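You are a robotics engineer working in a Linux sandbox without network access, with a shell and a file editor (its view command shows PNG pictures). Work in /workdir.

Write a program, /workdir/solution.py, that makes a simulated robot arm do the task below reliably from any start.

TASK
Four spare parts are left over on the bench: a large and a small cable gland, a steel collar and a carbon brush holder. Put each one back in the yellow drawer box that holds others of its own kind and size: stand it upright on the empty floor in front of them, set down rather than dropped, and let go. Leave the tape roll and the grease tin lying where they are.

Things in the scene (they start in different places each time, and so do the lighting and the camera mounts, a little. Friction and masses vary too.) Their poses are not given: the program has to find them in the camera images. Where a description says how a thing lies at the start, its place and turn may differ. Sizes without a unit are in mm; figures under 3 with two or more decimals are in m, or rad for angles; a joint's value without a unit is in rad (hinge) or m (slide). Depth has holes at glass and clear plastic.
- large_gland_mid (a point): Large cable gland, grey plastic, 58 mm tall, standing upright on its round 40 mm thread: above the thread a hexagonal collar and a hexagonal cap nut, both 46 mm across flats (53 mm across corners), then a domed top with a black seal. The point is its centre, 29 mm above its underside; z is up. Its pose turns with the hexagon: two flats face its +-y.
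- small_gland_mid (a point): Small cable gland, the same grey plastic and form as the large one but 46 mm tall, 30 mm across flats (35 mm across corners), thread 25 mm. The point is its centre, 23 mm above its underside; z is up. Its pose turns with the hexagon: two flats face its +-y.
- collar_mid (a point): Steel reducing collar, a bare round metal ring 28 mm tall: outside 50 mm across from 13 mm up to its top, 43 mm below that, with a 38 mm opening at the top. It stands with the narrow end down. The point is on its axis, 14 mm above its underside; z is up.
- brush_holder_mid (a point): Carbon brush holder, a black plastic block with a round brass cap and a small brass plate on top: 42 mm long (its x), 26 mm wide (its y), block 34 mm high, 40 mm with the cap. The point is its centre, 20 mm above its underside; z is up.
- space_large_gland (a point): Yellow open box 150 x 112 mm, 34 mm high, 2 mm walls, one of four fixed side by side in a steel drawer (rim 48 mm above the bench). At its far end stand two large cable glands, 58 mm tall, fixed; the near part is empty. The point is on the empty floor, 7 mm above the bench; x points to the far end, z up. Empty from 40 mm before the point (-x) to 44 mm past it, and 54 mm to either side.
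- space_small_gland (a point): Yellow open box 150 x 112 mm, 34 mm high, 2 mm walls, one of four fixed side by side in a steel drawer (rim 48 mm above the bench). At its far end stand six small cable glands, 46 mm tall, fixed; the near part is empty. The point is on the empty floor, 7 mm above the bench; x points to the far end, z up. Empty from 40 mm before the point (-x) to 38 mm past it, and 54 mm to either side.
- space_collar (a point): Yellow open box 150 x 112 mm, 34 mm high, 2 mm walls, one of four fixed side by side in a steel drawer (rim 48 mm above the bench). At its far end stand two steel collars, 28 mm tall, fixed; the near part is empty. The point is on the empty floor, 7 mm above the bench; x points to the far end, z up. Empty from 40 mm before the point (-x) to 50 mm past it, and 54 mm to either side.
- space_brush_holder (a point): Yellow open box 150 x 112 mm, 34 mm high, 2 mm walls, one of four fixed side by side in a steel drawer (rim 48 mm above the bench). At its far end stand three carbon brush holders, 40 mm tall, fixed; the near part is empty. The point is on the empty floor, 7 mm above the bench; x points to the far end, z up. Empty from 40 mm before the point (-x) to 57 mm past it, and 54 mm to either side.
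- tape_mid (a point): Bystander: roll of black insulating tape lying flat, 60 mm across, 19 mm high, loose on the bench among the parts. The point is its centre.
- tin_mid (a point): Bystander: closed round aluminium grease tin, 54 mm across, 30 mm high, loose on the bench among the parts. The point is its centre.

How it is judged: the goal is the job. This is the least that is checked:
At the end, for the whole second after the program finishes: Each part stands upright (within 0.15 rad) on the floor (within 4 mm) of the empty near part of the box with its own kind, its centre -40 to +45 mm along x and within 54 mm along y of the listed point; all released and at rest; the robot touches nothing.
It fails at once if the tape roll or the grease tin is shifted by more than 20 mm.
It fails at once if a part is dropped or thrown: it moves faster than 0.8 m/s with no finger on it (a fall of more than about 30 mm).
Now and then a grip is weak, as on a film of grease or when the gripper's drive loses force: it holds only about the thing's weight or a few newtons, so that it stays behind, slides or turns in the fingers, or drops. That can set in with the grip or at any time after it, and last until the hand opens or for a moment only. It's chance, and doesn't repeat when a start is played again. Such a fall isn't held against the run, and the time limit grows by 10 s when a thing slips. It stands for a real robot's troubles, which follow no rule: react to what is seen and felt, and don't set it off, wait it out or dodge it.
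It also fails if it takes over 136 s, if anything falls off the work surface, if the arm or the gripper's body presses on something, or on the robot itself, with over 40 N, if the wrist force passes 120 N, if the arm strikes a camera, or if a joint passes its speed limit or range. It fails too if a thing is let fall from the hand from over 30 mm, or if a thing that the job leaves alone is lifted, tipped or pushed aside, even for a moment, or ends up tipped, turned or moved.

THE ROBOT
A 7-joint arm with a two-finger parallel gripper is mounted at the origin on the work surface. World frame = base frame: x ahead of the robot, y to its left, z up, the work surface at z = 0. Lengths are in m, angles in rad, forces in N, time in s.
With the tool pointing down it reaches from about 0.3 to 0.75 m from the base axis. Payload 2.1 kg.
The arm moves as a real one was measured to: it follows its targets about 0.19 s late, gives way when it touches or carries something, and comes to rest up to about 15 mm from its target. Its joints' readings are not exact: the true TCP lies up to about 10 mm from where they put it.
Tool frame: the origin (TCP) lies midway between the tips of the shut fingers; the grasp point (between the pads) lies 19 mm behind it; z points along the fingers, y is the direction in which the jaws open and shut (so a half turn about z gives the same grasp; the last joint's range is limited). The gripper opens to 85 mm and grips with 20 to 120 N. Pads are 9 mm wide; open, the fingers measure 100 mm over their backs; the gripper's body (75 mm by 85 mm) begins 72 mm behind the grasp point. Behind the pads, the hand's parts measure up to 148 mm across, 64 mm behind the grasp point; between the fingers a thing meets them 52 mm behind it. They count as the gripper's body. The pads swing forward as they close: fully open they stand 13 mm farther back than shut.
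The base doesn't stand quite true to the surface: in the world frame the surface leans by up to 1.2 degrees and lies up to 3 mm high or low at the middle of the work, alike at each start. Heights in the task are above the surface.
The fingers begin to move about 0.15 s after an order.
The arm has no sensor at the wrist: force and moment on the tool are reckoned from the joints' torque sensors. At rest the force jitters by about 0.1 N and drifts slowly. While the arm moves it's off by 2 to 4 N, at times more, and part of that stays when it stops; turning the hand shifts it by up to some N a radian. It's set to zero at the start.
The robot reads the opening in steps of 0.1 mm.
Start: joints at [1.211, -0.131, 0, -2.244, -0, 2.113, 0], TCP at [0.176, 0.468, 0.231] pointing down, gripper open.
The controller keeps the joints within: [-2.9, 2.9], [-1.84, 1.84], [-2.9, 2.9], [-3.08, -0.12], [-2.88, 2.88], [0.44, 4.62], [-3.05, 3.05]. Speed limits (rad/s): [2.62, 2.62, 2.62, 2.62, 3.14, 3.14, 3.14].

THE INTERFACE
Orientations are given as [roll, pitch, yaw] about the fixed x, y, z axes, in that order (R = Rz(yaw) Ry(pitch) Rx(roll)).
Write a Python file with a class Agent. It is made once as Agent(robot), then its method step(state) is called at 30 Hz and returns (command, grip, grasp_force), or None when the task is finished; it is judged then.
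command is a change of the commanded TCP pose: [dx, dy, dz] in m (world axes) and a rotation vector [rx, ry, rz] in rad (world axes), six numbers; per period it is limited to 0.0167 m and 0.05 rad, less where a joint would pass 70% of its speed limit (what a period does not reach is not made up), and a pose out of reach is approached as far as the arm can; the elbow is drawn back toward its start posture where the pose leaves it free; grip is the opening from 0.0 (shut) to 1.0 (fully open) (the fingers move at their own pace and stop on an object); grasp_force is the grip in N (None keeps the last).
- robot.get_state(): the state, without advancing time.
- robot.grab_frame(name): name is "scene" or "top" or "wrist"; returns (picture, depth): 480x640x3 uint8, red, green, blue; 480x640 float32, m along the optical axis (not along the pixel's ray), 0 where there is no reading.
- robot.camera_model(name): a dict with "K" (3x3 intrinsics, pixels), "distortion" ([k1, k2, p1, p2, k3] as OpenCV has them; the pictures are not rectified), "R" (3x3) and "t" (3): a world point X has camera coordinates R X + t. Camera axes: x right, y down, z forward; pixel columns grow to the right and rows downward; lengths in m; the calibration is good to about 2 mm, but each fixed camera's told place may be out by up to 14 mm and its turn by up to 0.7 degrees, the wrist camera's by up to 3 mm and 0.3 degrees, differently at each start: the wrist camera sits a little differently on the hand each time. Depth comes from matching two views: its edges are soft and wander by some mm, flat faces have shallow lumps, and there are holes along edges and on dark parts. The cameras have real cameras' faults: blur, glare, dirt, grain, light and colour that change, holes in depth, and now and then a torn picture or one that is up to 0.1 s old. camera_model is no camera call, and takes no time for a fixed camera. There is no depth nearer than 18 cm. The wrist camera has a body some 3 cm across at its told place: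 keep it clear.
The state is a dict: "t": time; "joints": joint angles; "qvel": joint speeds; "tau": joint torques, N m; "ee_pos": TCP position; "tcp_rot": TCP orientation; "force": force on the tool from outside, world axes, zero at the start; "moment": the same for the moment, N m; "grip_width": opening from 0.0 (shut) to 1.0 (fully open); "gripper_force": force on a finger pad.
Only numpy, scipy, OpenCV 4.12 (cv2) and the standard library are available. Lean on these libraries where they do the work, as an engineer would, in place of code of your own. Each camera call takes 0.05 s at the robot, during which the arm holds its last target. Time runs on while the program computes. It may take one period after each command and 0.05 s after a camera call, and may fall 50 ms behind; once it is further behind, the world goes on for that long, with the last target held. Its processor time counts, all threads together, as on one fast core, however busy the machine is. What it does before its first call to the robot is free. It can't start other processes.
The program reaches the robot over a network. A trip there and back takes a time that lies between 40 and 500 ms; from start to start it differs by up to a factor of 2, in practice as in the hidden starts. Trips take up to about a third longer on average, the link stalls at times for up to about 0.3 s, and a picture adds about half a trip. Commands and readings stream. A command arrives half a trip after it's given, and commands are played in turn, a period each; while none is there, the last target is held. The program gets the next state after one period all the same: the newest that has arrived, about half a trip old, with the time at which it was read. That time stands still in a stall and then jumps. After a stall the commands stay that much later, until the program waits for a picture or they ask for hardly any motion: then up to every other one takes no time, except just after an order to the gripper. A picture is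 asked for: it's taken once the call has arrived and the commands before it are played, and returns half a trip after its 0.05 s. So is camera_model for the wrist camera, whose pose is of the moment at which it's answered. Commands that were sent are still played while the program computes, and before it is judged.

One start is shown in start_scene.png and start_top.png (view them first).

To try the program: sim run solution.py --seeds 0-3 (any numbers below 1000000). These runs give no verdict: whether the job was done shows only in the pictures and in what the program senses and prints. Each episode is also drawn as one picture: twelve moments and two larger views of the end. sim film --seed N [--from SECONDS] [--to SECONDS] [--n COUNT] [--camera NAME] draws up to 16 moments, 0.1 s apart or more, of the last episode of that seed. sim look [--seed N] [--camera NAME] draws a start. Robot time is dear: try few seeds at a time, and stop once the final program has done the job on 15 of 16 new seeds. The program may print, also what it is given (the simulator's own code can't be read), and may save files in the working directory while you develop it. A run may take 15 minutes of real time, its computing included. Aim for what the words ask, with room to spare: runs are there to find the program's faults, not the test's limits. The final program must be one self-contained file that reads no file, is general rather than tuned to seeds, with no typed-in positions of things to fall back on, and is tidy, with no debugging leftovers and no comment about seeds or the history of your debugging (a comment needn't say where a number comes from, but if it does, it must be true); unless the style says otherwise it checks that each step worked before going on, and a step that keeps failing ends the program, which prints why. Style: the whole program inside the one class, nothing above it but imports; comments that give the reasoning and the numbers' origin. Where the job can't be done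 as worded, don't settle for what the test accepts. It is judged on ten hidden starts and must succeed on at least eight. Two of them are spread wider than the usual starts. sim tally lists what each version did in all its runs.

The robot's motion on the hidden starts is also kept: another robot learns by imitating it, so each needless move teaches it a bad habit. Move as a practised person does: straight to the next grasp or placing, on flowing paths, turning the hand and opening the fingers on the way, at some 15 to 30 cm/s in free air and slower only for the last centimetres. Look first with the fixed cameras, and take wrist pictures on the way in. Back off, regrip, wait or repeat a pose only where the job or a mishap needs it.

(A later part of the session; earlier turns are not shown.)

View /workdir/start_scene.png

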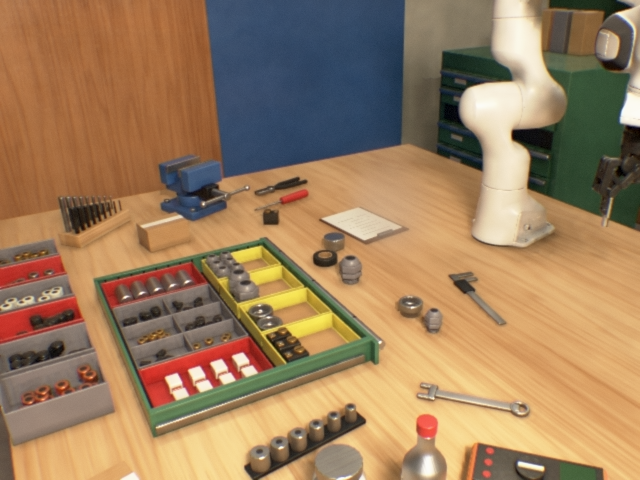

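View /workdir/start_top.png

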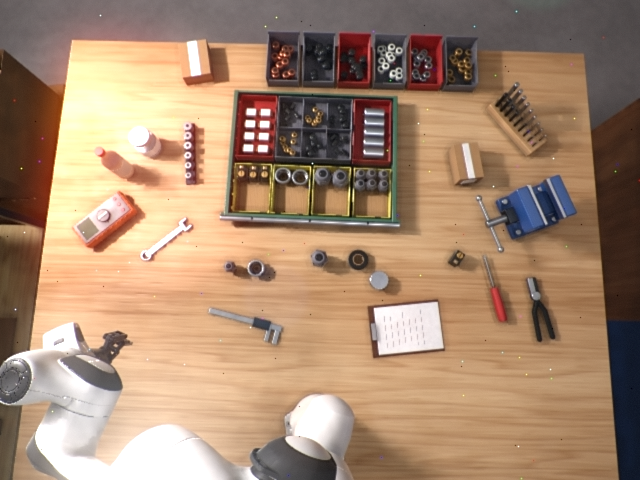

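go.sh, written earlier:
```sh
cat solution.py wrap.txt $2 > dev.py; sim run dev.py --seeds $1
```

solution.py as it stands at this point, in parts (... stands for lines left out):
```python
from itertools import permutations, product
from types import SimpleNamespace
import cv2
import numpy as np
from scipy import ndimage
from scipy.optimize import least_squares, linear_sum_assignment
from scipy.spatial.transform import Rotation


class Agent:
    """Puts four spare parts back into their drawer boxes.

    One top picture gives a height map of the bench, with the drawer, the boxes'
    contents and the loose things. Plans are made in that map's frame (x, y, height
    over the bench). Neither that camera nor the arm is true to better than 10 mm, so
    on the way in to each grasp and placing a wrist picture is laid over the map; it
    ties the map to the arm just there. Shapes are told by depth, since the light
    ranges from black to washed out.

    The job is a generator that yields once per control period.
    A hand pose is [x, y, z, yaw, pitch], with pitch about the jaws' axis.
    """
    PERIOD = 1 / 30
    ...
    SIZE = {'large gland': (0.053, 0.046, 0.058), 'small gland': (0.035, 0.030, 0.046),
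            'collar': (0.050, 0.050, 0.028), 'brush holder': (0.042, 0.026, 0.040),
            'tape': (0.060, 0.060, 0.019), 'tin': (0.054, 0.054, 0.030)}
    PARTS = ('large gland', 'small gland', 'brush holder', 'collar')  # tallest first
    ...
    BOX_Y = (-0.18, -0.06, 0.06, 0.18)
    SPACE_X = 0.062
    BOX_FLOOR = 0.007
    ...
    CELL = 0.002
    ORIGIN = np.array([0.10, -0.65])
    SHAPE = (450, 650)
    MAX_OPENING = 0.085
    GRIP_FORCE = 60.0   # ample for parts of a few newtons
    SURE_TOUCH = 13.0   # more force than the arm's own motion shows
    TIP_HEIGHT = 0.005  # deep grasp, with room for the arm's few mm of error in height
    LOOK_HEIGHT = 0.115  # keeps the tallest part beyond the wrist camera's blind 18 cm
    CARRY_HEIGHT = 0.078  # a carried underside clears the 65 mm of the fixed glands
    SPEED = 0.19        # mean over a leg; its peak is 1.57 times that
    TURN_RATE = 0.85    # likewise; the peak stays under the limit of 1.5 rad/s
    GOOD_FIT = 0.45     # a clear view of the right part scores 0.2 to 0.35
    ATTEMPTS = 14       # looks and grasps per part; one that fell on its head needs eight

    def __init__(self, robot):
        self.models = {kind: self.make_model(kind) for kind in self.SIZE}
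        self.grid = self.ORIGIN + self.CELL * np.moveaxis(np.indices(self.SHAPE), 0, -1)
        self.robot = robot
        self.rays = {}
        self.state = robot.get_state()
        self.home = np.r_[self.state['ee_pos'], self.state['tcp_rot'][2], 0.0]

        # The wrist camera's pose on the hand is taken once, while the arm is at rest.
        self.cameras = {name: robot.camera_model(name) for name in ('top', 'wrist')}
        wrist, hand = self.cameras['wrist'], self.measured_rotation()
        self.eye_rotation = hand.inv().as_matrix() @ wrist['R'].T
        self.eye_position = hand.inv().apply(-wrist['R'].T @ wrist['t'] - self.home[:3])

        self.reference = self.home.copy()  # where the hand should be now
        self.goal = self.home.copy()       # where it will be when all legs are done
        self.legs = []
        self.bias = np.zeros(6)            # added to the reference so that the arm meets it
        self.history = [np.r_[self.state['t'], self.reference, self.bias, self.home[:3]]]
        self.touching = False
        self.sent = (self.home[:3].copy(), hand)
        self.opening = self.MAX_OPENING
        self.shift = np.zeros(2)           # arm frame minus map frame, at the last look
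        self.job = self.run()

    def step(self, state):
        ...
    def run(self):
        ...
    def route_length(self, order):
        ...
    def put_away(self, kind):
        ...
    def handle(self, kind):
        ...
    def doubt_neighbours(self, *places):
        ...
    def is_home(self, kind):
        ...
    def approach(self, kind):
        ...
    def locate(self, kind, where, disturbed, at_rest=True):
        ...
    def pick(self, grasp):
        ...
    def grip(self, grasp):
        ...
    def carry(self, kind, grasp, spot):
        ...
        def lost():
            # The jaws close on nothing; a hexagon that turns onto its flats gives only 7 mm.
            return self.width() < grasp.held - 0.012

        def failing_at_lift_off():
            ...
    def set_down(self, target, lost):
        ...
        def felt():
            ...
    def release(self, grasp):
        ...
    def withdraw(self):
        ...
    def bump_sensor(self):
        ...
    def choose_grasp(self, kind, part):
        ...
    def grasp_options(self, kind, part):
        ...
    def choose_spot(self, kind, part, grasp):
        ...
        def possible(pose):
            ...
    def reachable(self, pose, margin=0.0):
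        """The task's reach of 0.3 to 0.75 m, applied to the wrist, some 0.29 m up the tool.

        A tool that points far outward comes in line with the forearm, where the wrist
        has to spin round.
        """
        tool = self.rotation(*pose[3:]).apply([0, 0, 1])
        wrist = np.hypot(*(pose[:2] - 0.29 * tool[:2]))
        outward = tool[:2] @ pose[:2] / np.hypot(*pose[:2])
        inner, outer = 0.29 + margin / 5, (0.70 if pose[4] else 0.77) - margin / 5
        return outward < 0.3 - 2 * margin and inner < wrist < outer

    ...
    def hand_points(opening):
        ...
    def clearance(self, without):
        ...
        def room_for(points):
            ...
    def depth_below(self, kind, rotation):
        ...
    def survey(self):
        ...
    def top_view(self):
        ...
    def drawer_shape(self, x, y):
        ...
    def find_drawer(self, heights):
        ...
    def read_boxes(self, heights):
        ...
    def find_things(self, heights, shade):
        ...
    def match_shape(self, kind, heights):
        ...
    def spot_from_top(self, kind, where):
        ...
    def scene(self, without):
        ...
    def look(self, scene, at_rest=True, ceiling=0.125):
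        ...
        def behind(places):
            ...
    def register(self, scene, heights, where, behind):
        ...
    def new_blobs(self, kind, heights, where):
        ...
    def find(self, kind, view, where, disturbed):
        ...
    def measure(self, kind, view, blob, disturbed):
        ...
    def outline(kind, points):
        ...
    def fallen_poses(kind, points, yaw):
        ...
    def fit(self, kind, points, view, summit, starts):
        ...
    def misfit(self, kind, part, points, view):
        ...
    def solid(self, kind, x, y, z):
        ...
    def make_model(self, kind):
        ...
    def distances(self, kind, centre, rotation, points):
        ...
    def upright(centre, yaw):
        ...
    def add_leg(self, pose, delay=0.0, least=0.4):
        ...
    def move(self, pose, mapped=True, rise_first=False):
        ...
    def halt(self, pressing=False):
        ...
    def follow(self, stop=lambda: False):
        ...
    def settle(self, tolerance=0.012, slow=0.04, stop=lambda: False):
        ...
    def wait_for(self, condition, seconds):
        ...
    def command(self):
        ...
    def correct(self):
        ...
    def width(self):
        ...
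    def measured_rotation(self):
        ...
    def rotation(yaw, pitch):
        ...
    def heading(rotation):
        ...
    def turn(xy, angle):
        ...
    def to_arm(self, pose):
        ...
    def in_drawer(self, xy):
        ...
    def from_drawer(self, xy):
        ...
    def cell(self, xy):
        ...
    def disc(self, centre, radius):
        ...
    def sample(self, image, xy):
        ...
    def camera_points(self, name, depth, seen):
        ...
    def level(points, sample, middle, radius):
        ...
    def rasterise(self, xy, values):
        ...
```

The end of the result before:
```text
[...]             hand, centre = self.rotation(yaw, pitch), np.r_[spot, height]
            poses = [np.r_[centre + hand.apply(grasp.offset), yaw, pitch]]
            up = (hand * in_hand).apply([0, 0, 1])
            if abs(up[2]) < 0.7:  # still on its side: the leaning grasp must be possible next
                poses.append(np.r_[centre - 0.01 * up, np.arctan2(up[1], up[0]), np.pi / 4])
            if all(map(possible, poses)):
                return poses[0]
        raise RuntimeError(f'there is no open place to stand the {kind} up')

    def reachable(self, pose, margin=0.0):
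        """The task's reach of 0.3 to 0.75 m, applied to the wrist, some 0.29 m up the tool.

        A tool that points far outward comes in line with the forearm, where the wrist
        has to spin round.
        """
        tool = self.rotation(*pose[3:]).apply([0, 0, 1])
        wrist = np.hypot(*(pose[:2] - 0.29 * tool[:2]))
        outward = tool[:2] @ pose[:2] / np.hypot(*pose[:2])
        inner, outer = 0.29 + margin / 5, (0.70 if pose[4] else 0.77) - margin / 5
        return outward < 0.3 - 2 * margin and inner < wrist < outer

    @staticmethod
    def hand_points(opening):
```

```bash
cd /workdir; cat > p1.py <<'E'
exec(open('p.py').read())
rep("""Neither that camera nor the arm is true to better than 10 mm, so
    on the way in""","""That camera and the arm may each be out by 10 mm or more, so
    on the way in""")
rep("ATTEMPTS = 14       # looks and grasps per part; one that fell on its head needs eight","ATTEMPTS = 14       # looks and grasps per part: two as a rule, several more after a fall")
rep("return self.width() < grasp.held - 0.012","return self.width() < grasp.held - 0.012 and self.state['gripper_force'] < 1")
rep("inner, outer = 0.29 + margin / 5, (0.70 if pose[4] else 0.77) - margin / 5","inner, outer = 0.28 + margin / 4, (0.70 if pose[4] else 0.79) - margin / 5")
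rep('"""The task\'s reach of 0.3 to 0.75 m, applied to the wrist, some 0.29 m up the tool.','"""The task\'s reach of about 0.3 to 0.75 m, applied to the wrist, 0.29 m up the tool.')
rep("""        self.job = self.run()
""","""        self.job = self.run()
""")
open('solution.py','w').write(s)
E
python3 p1.py; sed -n '420,$p' solution.py; awk 'length>100' solution.py; rm data/r*.pkl; sh go.sh 11-12 drop.txt | cut -c1-150
```

```text
    def hand_points(opening):
        """Outline of fingers, linkage, body and camera in the tool frame, after the task."""
        gap, back = opening / 2, 0.013 * (opening / 0.085) ** 2
        sections = [(back + b, 0.005, gap, gap + 0.008) for b in (0, 0.01, 0.02, 0.03)]
        sections += [(back + 0.04, 0.012, gap, gap + 0.016), (0.065, 0.016, gap, gap + 0.028),
                     (0.083, 0.018, 0.025, 0.074), (0.091, 0.038, 0.01, 0.043),
                     (0.13, 0.038, 0.01, 0.043), (0.18, 0.05, 0.01, 0.05)]
        points = [(x, side * y, -behind) for behind, half, inner, outer in sections
                  for x in (-half, half) for side in (-1, 1)
                  for y in (inner, (inner + outer) / 2, outer)]
        return np.array(points + [(-0.09, y, -0.16) for y in (-0.02, 0.0, 0.02)])

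    def clearance(self, without):
        """A function that gives points' distances from all that stands on the bench."""
        scene, closer = self.scene(without), self.parts[without].surroundings
        if closer is not None:
            scene = cv2.medianBlur(np.where(np.isfinite(closer), closer, scene), 3)
        levels = np.array([0.009, 0.015, 0.022, 0.03, 0.04, 0.05, 0.06, 0.07, 0.085, 0.1, 0.13])
        tops = np.r_[levels[1:], 0.2]
        gaps = np.array([cv2.distanceTransform(np.uint8(scene < level), cv2.DIST_L2, 5)
                         for level in levels]) * self.CELL - self.CELL / 2

        def room_for(points):
            i, j = np.clip(self.cell(points[:, :2]), 0, np.array(self.SHAPE) - 1).T
            return np.maximum(gaps[:, i, j], points[:, 2] - tops[:, None]).min(axis=0)
        return room_for

    def depth_below(self, kind, rotation):
        """How far the part reaches below its centre."""
        return -rotation.apply(self.models[kind].surface)[:, 2].min()

    # ------------------------------------------------------- the top camera's map

    def survey(self):
        """Map the bench and find the drawer, each part's box and each loose thing."""
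        for _ in range(3):
            heights, shade, self.bench = self.top_view()
            drawer_ok = self.find_drawer(heights)
            if drawer_ok and self.read_boxes(heights) and self.find_things(heights, shade):
                break
        else:
            raise RuntimeError('the top camera does not show the drawer and all six things')
        # The ground is all that stays put. The top camera blurs thin walls and rings away,
        # so the drawer's front is drawn in from its known shape, and whatever stands
        # behind that counts as at least wall high.
        self.ground = cv2.medianBlur(heights, 5)
        for kind in self.PARTS:
            self.ground[self.disc(self.parts[kind].centre, self.SIZE[kind][0] / 2 + 0.015)] = 0
        x, y = self.in_drawer(self.grid)
        shape = np.float32(self.drawer_shape(x, y))
        front = (np.abs(x - 0.04) < 0.056) & (np.abs(y) < 0.28)
        rear = (x >= 0.096) & (x < 0.38) & (np.abs(y) < 0.252)
        self.ground[front] = shape[front]
        self.ground[rear] = np.max([self.ground, shape, 0.036 * (self.ground > 0.018)], 0)[rear]

    def top_view(self):
        """Height map, brightness map and bench plane as the top camera has them."""
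        picture, depth = self.robot.grab_frame('top')
        camera = self.cameras['top']
        seen = depth > 0
        points = (self.camera_points('top', depth, seen) - camera['t']) @ camera['R']
        plane = self.level(points, points[::23], (0.5, 0.0), 0.55)
        low = points[:, 2] < 0.2  # not the hand, which starts at 0.23 m
        heights = self.rasterise(points[low, :2], points[low, 2])
        shade = self.rasterise(points[low, :2], picture.max(axis=2)[seen][low])
        return np.nan_to_num(heights), np.nan_to_num(shade), plane

    def drawer_shape(self, x, y):
        """Heights of the front bar, side rims, box walls and floors, as wrist depth has them."""
        y = np.abs(y)
        inside = (x > 0) & (y < 0.252)
        walls = (x < 0.023) | (np.abs((y + 0.06) % 0.12 - 0.06) < 0.007) & (x < 0.17)
        return np.select([(np.abs(x) < 0.011) & (y < 0.265), inside & (y > 0.24),
                          inside & walls, inside], [0.046, 0.048, 0.036, self.BOX_FLOOR], 0.0)

    def find_drawer(self, heights):
        """Match the drawer's front part at every place and turn, then refine the pose."""
        coarse = cv2.GaussianBlur(np.minimum(heights, 0.05), (0, 0), 1.5)[::3, ::3].copy()
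        offsets = 3 * self.CELL * (np.moveaxis(np.indices((71, 101)), 0, -1) - [35, 50])
        best = (np.inf, None)
        for yaw in np.arange(-0.5, 0.51, 0.04):
            x, y = np.moveaxis(self.turn(offsets, -yaw), -1, 0)
            mask = np.float32((np.abs(x - 0.03) < 0.065) & (np.abs(y) < 0.28))
            cost = cv2.matchTemplate(coarse, np.float32(self.drawer_shape(x, y)),
                                     cv2.TM_SQDIFF, mask=mask) / mask.sum()
            index = np.array(np.unravel_index(cost.argmin(), cost.shape))
            if cost.min() < best[0]:
                best = (cost.min(), np.r_[self.ORIGIN + 3 * self.CELL * (index + [35, 50]), yaw])
        x, y = np.meshgrid(np.arange(-0.03, 0.095, self.CELL),
                           np.arange(-0.28, 0.28, self.CELL), indexing='ij')
        expected = ndimage.gaussian_filter(self.drawer_shape(x, y), 2)[::2, ::2].ravel()
        local = np.c_[x[::2, ::2].ravel(), y[::2, ::2].ravel()]
        smooth = cv2.GaussianBlur(heights, (0, 0), 1.5)
        fit = least_squares(
            lambda p: self.sample(smooth, p[:2] + self.turn(local, p[2])) - expected,
            best[1], loss='soft_l1', f_scale=0.005, x_scale=[1, 1, 5], max_nfev=15)
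        self.drawer = fit.x
        return np.abs(fit.fun).mean() < 0.008

    def read_boxes(self, heights):
        """The kinds differ in height by 6 mm or more, so the boxes are ranked by theirs."""
        local = np.mgrid[0.105:0.165:self.CELL, -0.046:0.046:self.CELL].reshape(2, -1).T
        tops = [np.percentile(self.sample(heights, self.from_drawer(local + [0, y])), 80)
                for y in self.BOX_Y]
        order = np.argsort(tops)[::-1]
        self.spaces = {kind: self.from_drawer([self.SPACE_X, self.BOX_Y[box]])
                       for kind, box in zip(self.PARTS, order)}
        return np.diff(np.sort(tops)).min() > 0.002

    def find_things(self, heights, shade):
        """Match each thing's shape, with bare bench around it, and share out the places."""
        grid = self.grid[::2, ::2]
        x, y = self.in_drawer(grid)
        radius = np.hypot(grid[..., 0], grid[..., 1])
        in_drawer = (x > -0.02) & (np.abs(y) < 0.273)
        allowed = ~in_drawer & (radius > 0.28) & (radius < 0.78)
        loose = np.where(in_drawer, np.float32(0), cv2.GaussianBlur(heights, (0, 0), 0.7)[::2, ::2])
        matches = {kind: self.match_shape(kind, loose) for kind in self.SIZE}
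        lowest = np.where(allowed, np.min([cost for cost, _ in matches.values()], axis=0), 9)
        sites = np.argwhere((lowest < 0.6) & (lowest == ndimage.minimum_filter(lowest, 11)))
        if len(sites) < len(self.SIZE):
            return False
        table = np.array([cost[tuple(sites.T)] for cost, _ in matches.values()])
        # Tape and collar are alike in depth from this far, but the tape's ring is black.
        kinds = list(self.SIZE)
        circle = self.turn(np.array([0.022, 0.0]), np.linspace(0, 2 * np.pi, 24))
        for column, site in enumerate(grid[tuple(sites.T)]):
            ring, bench = (np.median(self.sample(shade, site + k * circle)) for k in (1, 2))
            table[kinds.index('tape'), column] += 0.8 * max(ring / max(bench, 1) - 0.3, 0)
        rows, columns = linear_sum_assignment(table)
        self.parts = {}
        for kind, site in zip(kinds, map(tuple, sites[columns])):
            if kind in self.PARTS:
                centre = np.r_[grid[site], self.SIZE[kind][2] / 2]
                self.parts[kind] = self.upright(centre, matches[kind][1][site])
        return table[rows, columns].max() < 0.8

    def match_shape(self, kind, heights):
        """At each 4 mm cell, the misfit of the upright thing and its best turn."""
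        offsets = self.CELL * (np.moveaxis(np.indices((45, 45)), 0, -1) - 22)
        radius = np.linalg.norm(offsets[::2, ::2], axis=-1) - self.SIZE[kind][0] / 2
        mask = np.float32(radius < 0.014)
        energy = cv2.filter2D(heights ** 2, -1, mask)
        turns = np.arange(12 if kind == 'brush holder' else 1) * np.pi / 12
        levels = np.arange(0.0005, 0.06, 0.001)
        costs = []
        for yaw in turns:
            x, y = np.moveaxis(self.turn(offsets, -yaw)[:, :, None], -1, 0)
            top = (self.solid(kind, x, y, levels) * levels).max(axis=2)
            top = cv2.GaussianBlur(np.float32(top), (0, 0), 1.9)[::2, ::2] * mask  # soft edges
            costs.append((energy - 2 * cv2.filter2D(heights, -1, top)) / (top ** 2).sum() + 1)
        # Outlines wander by several mm but heights hold, so the summit counts on its own.
        summit = cv2.dilate(heights, np.uint8(radius < 0))
        return (np.min(costs, axis=0) + np.abs(summit - top.max() - 0.002) / 0.04,
                turns[np.argmin(costs, axis=0)])

    def spot_from_top(self, kind, where):
        """Where the top camera shows something new, for a part that has rolled away."""
        blobs = self.new_blobs(kind, self.top_view()[0], where)
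        if not blobs:
            raise RuntimeError(f'the {kind} is nowhere on the bench')
        return self.grid[max(blobs, key=np.count_nonzero)].mean(axis=0)

    def scene(self, without):
        """The ground with the other parts where they were last seen."""
        heights = self.ground.copy()
        for kind, part in self.parts.items():
            if kind != without:
                length, _, height = self.SIZE[kind]
                heights[self.disc(part.centre, length / 2)] = part.centre[2] + height / 2
        return heights

    # ----------------------------------------------------------- the wrist camera

    def look(self, scene, at_rest=True, ceiling=0.125):
        """Take a wrist picture, tie the map to the arm by it, and return it in the map's frame."""
        _, depth = self.robot.grab_frame('wrist')
        self.state = self.robot.get_state()
        hand = self.measured_rotation().as_matrix()
        here = self.state['ee_pos'][:2]
        seen = (depth > 0.183) & (depth < 0.6)
        axes, eye = hand @ self.eye_rotation, self.state['ee_pos'] + hand @ self.eye_position
        points = eye + self.camera_points('wrist', depth, seen) @ axes.T
        # Soft edges leave points hanging in the air where depth is steep, and along the
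        # fingers, which are too near to have any; the rest are firm.
        kernel = np.ones((3, 3), np.uint8)
        nearest = cv2.erode(np.where(depth > 0, depth, 9), kernel)
        by_hand = cv2.dilate(cv2.erode(np.uint8(depth == 0), kernel, iterations=4), kernel,
                             iterations=7)
        firm = ((cv2.dilate(depth, kernel) - nearest < 0.035 * depth) & (by_hand == 0))[seen]
        sample = points[::23]
        x, y = self.in_drawer(sample[:, :2] - self.shift)
        bare = (x < -0.04) | (np.abs(y) > 0.29)  # the boxes' floors could pass for the bench
        plane = self.level(points, sample[bare], here, 0.3)
        if at_rest:  # a picture's age is unsure, and with it a rising camera's height
            self.bench[2] = (plane[:2] - self.bench[:2]) @ here + plane[2]
        firm &= points[:, 2] < ceiling

        def behind(places):
            """How far past these places of the map the camera sees; NaN where it is blind."""
            xy = places[..., :2] + self.shift
            z = places[..., 2:] + xy @ plane[:2, None] + plane[2]
            local = (np.concatenate([xy, z], axis=-1) - eye) @ axes
            pixel = np.rint(local @ self.cameras['wrist']['K'].T / local[..., 2:]).astype(int)
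            return nearest[pixel[..., 1].clip(0, 479), pixel[..., 0].clip(0, 639)] - local[..., 2]

        nearest[nearest > 8] = np.nan
        heights = self.rasterise(points[firm, :2] - self.shift, points[firm, 2])
        heights = self.register(scene, heights, here - self.shift, behind)
        points[:, :2] -= self.shift
        return SimpleNamespace(points=points, firm=firm, heights=heights, behind=behind)

    def register(self, scene, heights, where, behind):
        """Slide a wrist height map into place on the scene, and correct the shift by as much."""
        slack, half = 20, 90  # in cells: 40 mm of error, over a patch of 36 cm
        i, j = np.clip(self.cell(where), half + slack, np.array(self.SHAPE) - half - slack - 1)
        window = np.s_[i - half:i + half, j - half:j + half]
        patch = heights[window]
        # Bench seen under the drawer's bar must not count as bare where the hand hides the bar.
        hidden = np.isnan(behind(np.dstack([self.grid[window], np.full_like(patch, 0.05)])))
        patch[hidden & (patch < 0.025)] = np.nan
        patch = patch.clip(0.007, 0.06)  # under 7 mm, the top camera has only noise
        half += slack
        scene = scene[i - half:i + half, j - half:j + half].clip(0.007, 0.06)
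        cost = cv2.matchTemplate(cv2.GaussianBlur(scene, (0, 0), 1), np.nan_to_num(patch),
                                 cv2.TM_SQDIFF, mask=np.float32(np.isfinite(patch)))
        # A small price per cell keeps the shift as it is when there is little in view.
        cost += 0.004 * np.hypot(*(np.indices(cost.shape) - slack))
        step = np.array(np.unravel_index(cost.argmin(), cost.shape)) - slack
        if np.abs(step).max() == slack:  # no match within the slack
            return heights
        self.shift = self.shift - self.CELL * step
        return np.roll(heights, step, axis=(0, 1))

    def new_blobs(self, kind, heights, where):
        """Masks of what stands above the known scene, nearest first."""
        known = cv2.dilate(self.scene(kind), cv2.getStructuringElement(cv2.MORPH_ELLIPSE, (7, 7)))
        new = np.uint8(heights > known + 0.009)
        new = cv2.morphologyEx(new, cv2.MORPH_CLOSE, np.ones((3, 3), np.uint8))
        new = cv2.morphologyEx(new, cv2.MORPH_OPEN, np.ones((2, 2), np.uint8))
        _, labels, stats, centres = cv2.connectedComponentsWithStats(new)
        area = stats[:, cv2.CC_STAT_AREA] * self.CELL ** 2
        distance = np.hypot(*(self.ORIGIN + self.CELL * centres[:, ::-1] - where).T)
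        return [labels == k for k in np.argsort(distance) if 0.0003 < area[k] < 0.005]

    def find(self, kind, view, where, disturbed):
        """The part in a wrist view: the nearest new thing that fits it well, else the best."""
        best, limit = None, 0.8
        for blob in self.new_blobs(kind, view.heights, where)[:4]:
            misfit, part = self.measure(kind, view, blob, disturbed)
            if misfit < limit:
                best, limit = part, misfit
            if misfit < self.GOOD_FIT:
< truncated lines 254-524 >
...rdinates(image, ((xy - self.ORIGIN) / self.CELL).T,
                                       order=1, output=float)

    def camera_points(self, name, depth, seen):
        if name not in self.rays:
            camera = self.cameras[name]
            pixels = np.float32(np.indices(depth.shape)[::-1].reshape(2, -1).T)
            rays = cv2.undistortPoints(pixels[:, None], camera['K'], camera['distortion'])
            self.rays[name] = np.dstack([rays.reshape(*depth.shape, 2), np.ones_like(depth)])
        return self.rays[name][seen] * depth[seen, None]

    @staticmethod
    def level(points, sample, middle, radius):
        """Fit the bench z = a x + b y + c to a sample; the points' z become heights over it."""
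        near = np.hypot(*(sample[:, :2] - middle).T) < radius
        some = sample[near & (np.abs(sample[:, 2]) < 0.06)]
        if len(some) < 200:
            raise RuntimeError('the camera does not show the bench')
        rows = np.c_[some[:, :2], np.ones(len(some))]
        plane = np.array([0, 0, np.percentile(some[:, 2], 35)])
        for band in (0.015, 0.008, 0.005, 0.003, 0.003, 0.002):
            near = np.abs(some[:, 2] - rows @ plane) < band
            plane = np.linalg.lstsq(rows[near], some[near, 2], rcond=None)[0]
        points[:, 2] -= points[:, :2] @ plane[:2] + plane[2]
        return plane

    def rasterise(self, xy, values):
        """The highest value in each cell; gaps of a cell are filled, the rest is NaN."""
        i, j = self.cell(xy).T
        inside = (i >= 0) & (i < self.SHAPE[0]) & (j >= 0) & (j < self.SHAPE[1])
        image = np.full(self.SHAPE[0] * self.SHAPE[1], -1, np.float32)
        np.maximum.at(image, (i * self.SHAPE[1] + j)[inside], np.float32(values[inside]))
        image = image.reshape(self.SHAPE)
        known = np.float32(image > -1)
        count = cv2.boxFilter(known, -1, (3, 3), normalize=False)
        total = cv2.boxFilter(image * known, -1, (3, 3), normalize=False)
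        filled = np.where(count > 0.5, total / np.maximum(count, 1), np.float32(np.nan))
        return np.where(known > 0, image, filled)
seed 11: ran (82.51 s, 2.3 s of it while the program computed)
  peaks (forces smoothed over 0.04 s; joint_speed as a share of its limit): {'wrist_N': 12.34, 'joint_speed': 0.69}
  printed:
    2.2  see small gland [371.  311.3  23.3] tilt 0.00 mf [0.29] up [0. 0. 1.] shift [24.  0.] inbox [-200.8  292. ]
    4.0  pick True yaw 0.17 pitch 0.00 open 54 room 59 w 30.9 F 60 err [1.8 0.7 1.9] [-2.   1.   0.5]
    4.0  RIG drop at 5.3
    The small gland is not in the hand.
    7.1  see small gland [435.3 130.3  16.8] tilt 1.57 mf [0.25] up [-0.1 -1.   0. ] shift [26. -4.] inbox [-124.1  115.9]
    8.2  see small gland [435.  129.7  16.8] tilt 1.58 mf [0.27] up [-0.1 -1.  -0. ] shift [26. -2.] inbox [-124.3  115.3]
    10.2  pick True yaw -0.15 pitch 0.00 open 70 room 26 w 42.8 F 61 err [ 1.4 -1.7  5.6] [-1.2 -0.7  2.2]
    12.9  down w 42.8 F 63 err [-4.3 -2.6  0. ] [-4.4 -2.2 17. ]
    The small gland had fallen and was set down anew.
    14.5  see small gland [389.  260.6  16.7] tilt 1.56 mf [0.28] up [ 0.8 -0.6  0. ] shift [22. -2.] inbox [-179.3  242.7]
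    18.6  pick True yaw -0.70 pitch 0.78 open 57 room 11 w 27.8 F 58 err [0.9 3.6 6.8] [ 0.4 -0.6  0.6]
    22.9  down w 27.8 F 58 err [  0.4  -0.7 -11.5] [-1.1  2.7 -0.9]
    The small gland had fallen and was set down anew.
    25.0  see small gland [402.1 250.5  23.2] tilt 0.00 mf [0.28] up [0. 0. 1.] shift [24.  2.] inbox [-165.6  233.4]
    26.9  pick True yaw -0.77 pitch 0.00 open 54 room 21 w 31.1 F 60 err [-0.2  1.   4.1] [-1.   0.9  0.2]
    30.0  down w 31.1 F 63 err [-5.9  0.3 -0.1] [-9.2  0.5 19.8]
    31.0  see small gland [552.5   7.1  30.5] tilt 0.00 mf [0.28] up [0. 0. 1.] shift [24. -2.] inbox [1.4 1.1]
    33.1  see large gland [ 388.8 -275.1   29.4] tilt 0.00 mf [0.27] up [0. 0. 1.] shift [26. -4.] inbox [-142.3 -411.8]
    34.9  pick True yaw -0.17 pitch 0.00 open 70 room 48 w 50.4 F 63 err [ 0.7 -1.5  5.3] [-2.   1.   0.3]
    34.9  RIG drop at 35.6
    The large gland is not in the hand.
    37.3  NOT FOUND large gland [1.2, 3.04, 3.84, 1.15]
    37.8  see large gland [ 470.8 -306.7   27.1] tilt 1.54 mf [0.31] up [1. 0. 0.] shift [22. -8.] inbox [ -58.3 -437.6]
    39.0  see large gland [ 471.6 -284.2   26.1] tilt 1.56 mf [0.33] up [ 1. -0.  0.] shift [20. -8.] inbox [ -59.1 -415.1]
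    40.9  pick True yaw -0.01 pitch 0.00 open 76 room 25 w 49.0 F 64 err [ 0.8 -0.8  3.2] [-1.6  0.9  0.9]
    43.4  down w 49.0 F 64 err [-9.5  8.3  1. ] [-0.6 -0.3  5. ]
    The large gland had fallen and was set down anew.
    45.4  see large gland [ 459.5 -293.9   26.1] tilt 1.55 mf [0.31] up [0.8 0.6 0. ] shift [14.  0.] inbox [ -70.5 -425.6]
    47.9  pick True yaw 0.59 pitch 0.78 open 76 room 11 w 49.2 F 63 err [ 2.4 -5.5  2.3] [ 0.7  1.7 -0.2]
    51.8  down w 49.2 F 63 err [ 0.7  1.7 -5. ] [-3.7 -0.7  5.4]
    The large gland had fallen and was set down anew.
    54.3  see large gland [ 468.1 -282.    29.3] tilt 0.00 mf [0.31] up [0. 0. 1.] shift [18. -6.] inbox [ -62.7 -413.1]
    56.2  pick True yaw 0.45 pitch 0.00 open 70 room 24 w 50.5 F 63 err [ 0.8 -0.6  3.7] [-0.8  0.  -0.8]
    60.0  down w 50.5 F 66 err [-6.9 -2.2  0.2] [-5.8  0.2 16.7]
    60.9  see large gland [562.8 123.7  36.5] tilt 0.00 mf [0.29] up [0. 0. 1.] shift [24. -4.] inbox [ 3.5 -1.9]
    62.4  see collar [372.1 166.6  13.7] tilt 0.00 mf [0.3] up [0. 0. 1.] shift [26.  0.] inbox [-189.7  267.7]
    64.4  pick True yaw -0.02 pitch 0.00 open 74 room 15 w 45.8 F 60 err [0.2 1.5 3.1] [-2.   1.9 -1.2]
    64.4  RIG drop at 65.5
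    The grip on the collar is weak; gripping again.
    70.0  down w 44.9 F 62 err [-6.9  0.8 -1.1] [-4.3  0.  12.7]
    71.1  see collar [ 540.8 -110.3   20.8] tilt 0.00 mf [0.26] up [0. 0. 1.] shift [22. -6.] inbox [-2.2  3.2]
    73.0  see brush holder [ 512.9 -398.2   20.2] tilt 0.00 mf [0.29] up [0. 0. 1.] shift [16. -4.] inbox [ -10. -646.]
    74.7  pick True yaw -0.70 pitch 0.00 open 50 room 37 w 23.8 F 60 err [ 1.3  0.8 -0.3] [-2.4  0.  -1.1]
    79.8  down w 23.8 F 61 err [-3.3 -2.7  0.5] [-2.  -0.2  6.5]
    80.9  see brush holder [566.7 241.4  27.3] tilt 0.00 mf [0.29] up [0. 0. 1.] shift [26.  0.] inbox [-0.8 -4.1]
    All four parts stand in their boxes.
    /workdir/data/r4d71.pkl
seed 12: ran (136.1 s, 5.05 s of it while the program computed)
  peaks (forces smoothed over 0.04 s; joint_speed as a share of its limit): {'wrist_N': 91.3, 'joint_speed': 0.61}
  printed:
    2.4  see large gland [402.7 346.2  29.3] tilt 0.00 mf [0.27] up [0. 0. 1.] shift [  6. -10.] inbox [-250.3  172.3]
    3.9  pick True yaw 0.34 pitch 0.00 open 70 room 127 w 50.4 F 63 err [1.1 0.6 0.7] [-1.5  1.  -0.6]
    3.9  RIG drop at 4.6
    The large gland is not in the hand.
    6.4  see large gland [589.9 370.4  27.2] tilt 1.64 mf [0.58, inf] up [-0.1 -1.  -0.1] shift [  6. -14.] inbox [-64.7 206.8]
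    7.7  see large gland [594.3 365.3  26.4] tilt 1.57 mf [0.33] up [-0.8 -0.6 -0. ] shift [  6. -10.] inbox [-60.1 202. ]
    9.8  pick True yaw 0.67 pitch 0.00 open 75 room 45 w 48.5 F 62 err [ 1.7 -0.2  3.6] [-3.1  0.7 -0.5]
    13.3  down w 48.5 F 62 err [-5.5 -4.4  0.5] [-2.6  1.3  4.2]
    The large gland had fallen and was set down anew.
    15.2  see large gland [478.4 303.6  26.4] tilt 1.57 mf [0.29] up [-0.6  0.8  0. ] shift [  6. -10.] inbox [-172.4  133.9]
    17.9  pick True yaw -0.88 pitch -0.78 open 76 room 68 w 48.5 F 60 err [2.7 0.4 4.3] [-2.3  0.9 -0.2]
    21.9  down w 48.4 F 60 err [ -0.2   2.4 -10.3] [-0.4  1.4  0.8]
    The large gland had fallen and was set down anew.
    24.4  see large gland [482.3 322.8  29.2] tilt 0.00 mf [0.28] up [0. 0. 1.] shift [  6. -10.] inbox [-169.6  153.3]
    26.2  pick True yaw -0.80 pitch 0.00 open 70 room 42 w 50.1 F 64 err [ 1.4 -0.4  4.4] [ 0.   0.8 -0.1]
    29.3  down w 50.1 F 65 err [-3.6  0.  -0.3] [-2.5  1.8  5.1]
    30.3  see large gland [640.7 162.4  36.3] tilt 0.00 mf [0.26] up [0. 0. 1.] shift [  4. -12.] inbox [-2.5  1.9]
    32.0  see brush holder [421.6 112.3  20. ] tilt 0.00 mf [0.3] up [0. 0. 1.] shift [  6. -12.] inbox [-218.5   59.7]
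    34.1  pick True yaw 0.68 pitch 0.00 open 50 room 17 w 23.4 F 61 err [-1.4  0.5  2. ] [-1.6  0.3  0.4]
    34.1  RIG drop at 35.5
    36.3  down w 8.1 F 0 err [ 6.2  0.7 65.2] [-1.9  3.2 -0.1]
    The brush holder is not in the hand.
    37.2  see brush holder [662.1   6.8  20.1] tilt 1.56 mf [0.39] up [-0.1  1.   0. ] shift [  4. -14.] inbox [ 27.6 -32.3]
    39.6  pick False yaw 0.15 pitch 0.00 open 64 room -1 w 74.2 F 0 err [-0.1 -0.2  0.8] [-1.1  0.5 -0.4]
    The brush holder is not in the hand.
    40.8  see brush holder [666.    2.5  19.9] tilt 1.58 mf [0.31] up [ 0.2 -1.  -0. ] shift [  0. -16.] inbox [ 31.7 -36.3]
    42.8  pick True yaw 0.24 pitch 0.00 open 64 room 5 w 43.9 F 64 err [-2.3 -2.3  0.3] [-4.3  0.9  1.4]
    The brush holder is not in the hand.
    45.8  see brush holder [660.2  12.9  20.1] tilt 1.58 mf [0.31] up [ 0.7  0.7 -0. ] shift [  6. -16.] inbox [ 25.3 -26.3]
    48.1  pick True yaw -0.73 pitch 0.00 open 50 room 5 w 50.0 F 1 err [-0.7 -0.5  6.6] [-2.1  2.6  2.8]
    The grip on the brush holder is weak; gripping again.
    The brush holder is not in the hand.
    50.8  see brush holder [661.   13.2  20. ] tilt 1.57 mf [0.31] up [0.8 0.5 0. ] shift [  0. -14.] inbox [ 26.1 -26. ]
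    52.6  pick True yaw -1.01 pitch 0.00 open 46 room 2 w 46.0 F 2 err [0.5 2.9 5.3] [0.6 3.8 6.5]
    The grip on the brush holder is weak; gripping again.
    The brush holder is not in the hand.
    55.6  see brush holder [661.9   7.6  26. ] tilt 1.81 mf [0.24] up [-0.  -1.  -0.2] shift [  2. -12.] inbox [ 27.3 -31.4]
    56.9  pick False yaw -1.62 pitch 0.00 open 35 room 1 w 35.4 F 19 err [-13.6  -1.6  21.9] [-1.   4.7 28.4]
    The brush holder is not in the hand.
    58.2  see brush holder [660.4   7.4  25.9] tilt 1.80 mf [0.37] up [-0.1 -1.  -0.2] shift [  4. -12.] inbox [ 25.9 -31.8]
    60.3  pick True yaw -1.64 pitch 0.00 open 36 room 5 w 35.7 F 3 err [-4.2  0.3  7.4] [-1.   1.8  6.8]
    The grip on the brush holder is weak; gripping again.
    The brush holder is not in the hand.
    63.5  see brush holder [647.5   4.5  26.8] tilt 3.13 mf [0.33] up [ 0. -0. -1.] shift [  4. -12.] inbox [ 13.1 -35.4]
    65.8  pick True yaw -1.63 pitch 0.00 open 50 room 9 w 30.1 F 59 err [-2.8 -0.3  1. ] [-0.8  1.3  0.6]
    The grip on the brush holder is weak; gripping again.
    70.0  down w 29.9 F 63 err [-6.  -0.2 -0.7] [-10.5   2.8  23.6]
    The brush holder had fallen and was set down anew.
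    72.2  see brush holder [478.7 -44.3  13. ] tilt 1.58 mf [0.3] up [-1.  0. -0.] shift [  4. -14.] inbox [-152.7  -93.4]
    75.0  pick False yaw -1.62 pitch 0.00 open 64 room 20 w 53.3 F 0 err [-4.7 -0.3 -4. ] [0.  1.6 0.7]
    The brush holder is not in the hand.
    76.3  see brush holder [474.3 -44.9  20.1] tilt 0.00 mf [0.3] up [0. 0. 1.] shift [  4. -14.] inbox [-157.   -94.3]
    78.4  pick True yaw -1.61 pitch 0.00 open 50 room 32 w 23.1 F 62 err [-1.  -0.7  4.2] [-0.6  1.4 -1.3]
    81.9  down w 23.3 F 65 err [-6.1  0.4  0.8] [-13.    1.   29.4]
    82.9  see brush holder [633.3  39.5  27. ] tilt 0.00 mf [0.26] up [0. 0. 1.] shift [  4. -14.] inbox [-3.1 -1.2]
    85.1  see small gland [ 403.9 -166.9   23.2] tilt 0.00 mf [0.27] up [0. 0. 1.] shift [  4. -16.] inbox [-220.6   20. ]
    86.9  pick True yaw 0.34 pitch 0.00 open 54 room 35 w 30.8 F 61 err [ 0.7 -0.8  4.4] [-2.6  2.2 -0.4]
    86.9  RIG drop at 87.6
    The small gland is not in the hand.
    89.4  see small gland [ 486.5 -175.3   23.4] tilt 0.00 mf [0.28] up [0. 0. 1.] shift [  4. -18.] inbox [-137.6   16.2]
    90.5  see small gland [ 486.8 -176.7   23.4] tilt 0.00 mf [0.26] up [0. 0. 1.] shift [  4. -16.] inbox [-137.3   14.8]
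    92.6  pick False yaw 0.19 pitch 0.00 open 54 room 1 w 54.5 F 0 err [ 0.6 -0.9  4.6] [-1.8  0.8  0.3]
    The small gland is not in the hand.
    93.9  see small gland [ 487.2 -178.7   23.5] tilt 0.00 mf [0.29] up [0. 0. 1.] shift [  4. -16.] inbox [-136.8   12.8]
    94.9  pick False yaw 0.23 pitch 0.00 open 54 room 1 w 54.0 F 17 err [-7.9  2.  13.2] [-9.5 -3.9 27.9]
    The small gland is not in the hand.
    96.2  see small gland [ 491.6 -178.8   23.4] tilt 0.00 mf [0.25] up [0. 0. 1.] shift [  4. -16.] inbox [-132.4   12.9]
    98.5  pick False yaw 0.15 pitch 0.00 open 54 room 1 w 54.3 F 0 err [-1.1 -0.8  4.7] [-0.8  2.2  1.2]
    The small gland is not in the hand.
    100.0  see small gland [ 492.9 -179.9   23.4] tilt 0.00 mf [0.27] up [0. 0. 1.] shift [  4. -16.] inbox [-131.   12.]
    101.2  pick False yaw 0.26 pitch 0.00 open 54 room 1 w 54.0 F 25 err [-10.2   4.4  13.8] [-12.3  -3.8  41.4]
    The small gland is not in the hand.
    102.8  see small gland [ 493.7 -183.8   23.4] tilt 0.00 mf [0.29] up [0. 0. 1.] shift [  4. -16.] inbox [-130.     8.1]
    105.9  pick False yaw -0.64 pitch 0.00 open 54 room 2 w 60.7 F 0 err [  0.    1.5 -10. ] [-0.7  2.5  0.9]
    The small gland is not in the hand.
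    107.4  see small gland [ 504.3 -199.3   24.8] tilt 0.00 mf [0.75, 2.56, 1.48] up [0. 0. 1.] shift [  4. -16.] inbox [-118.6   -6.8]
    108.6  pick False yaw -1.02 pitch 0.00 open 40 room 5 w 40.0 F 19 err [-9.5  2.4 23.4] [-1.4  9.8 33.7]
    The small gland is not in the hand.
    109.9  see small gland [ 508.4 -196.8   25.2] tilt 0.00 mf [0.38] up [0. 0. 1.] shift [  4. -16.] inbox [-114.6   -4. ]
    113.5  pick False yaw -0.03 pitch 0.00 open 54 room 2 w 52.3 F 0 err [-1.   0.7 -8. ] [-1.9  2.1  1.7]
    The small gland is not in the hand.
    115.0  see small gland [ 506.  -196.7   24.4] tilt 2.78 mf [0.77, inf, 2.52, 0.81] up [ 0.3 -0.3 -0.9] shift [  4. -20.] inbox [-117.    -4.1]
    117.9  pick True yaw -0.79 pitch 0.00 open 55 room 9 w 29.0 F 61 err [ 4.2 -1.4  9.2] [-1.3  1.3  4.5]
    120.1  down w 29.0 F 62 err [-2.8  2.6 -0.4] [-3.9  1.2 13.9]
    The small gland had fallen and was set down anew.
    121.7  see small gland [ 410.2 -193.2   23.2] tilt 0.00 mf [0.37] up [0. 0. 1.] shift [  2. -14.] inbox [-212.8   -5.9]
    123.7  pick True yaw -0.75 pitch 0.00 open 54 room 35 w 30.8 F 61 err [-0.8 -0.8  4. ] [-1.7  2.7 -1.1]
    126.5  down w 30.8 F 64 err [-5.7  3.  -0.5] [-11.8   5.2  25. ]
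    127.5  see small gland [ 623.  -199.2   30.3] tilt 0.00 mf [0.27] up [0. 0. 1.] shift [  4. -18.] inbox [ 0.  -0.1]
    128.9  see collar [ 508.8 -197.6   13.8] tilt 0.00 mf [0.31] up [0. 0. 1.] shift [  4. -18.] inbox [-114.1 -124.8]
    130.7  pick True yaw 0.04 pitch 0.00 open 74 room 20 w 44.7 F 62 err [2.3 0.4 4.1] [-1.4  2.1 -0.8]
    133.3  down w 44.7 F 64 err [-6.6  0.7 -1.3] [-8.9  4.6 17.3]
    134.3  see collar [627.2 -82.5  20.8] tilt 0.00 mf [0.27] up [0. 0. 1.] shift [  4. -16.] inbox [-2.3 -3.4]
    All four parts stand in their boxes.
    /workdir/data/r2b4a.pkl
seed 11 drawn, picture: /workdir/pics/film_44_11.png
seed 12 drawn, picture: /workdir/pics/film_44_12.png
2 run
```

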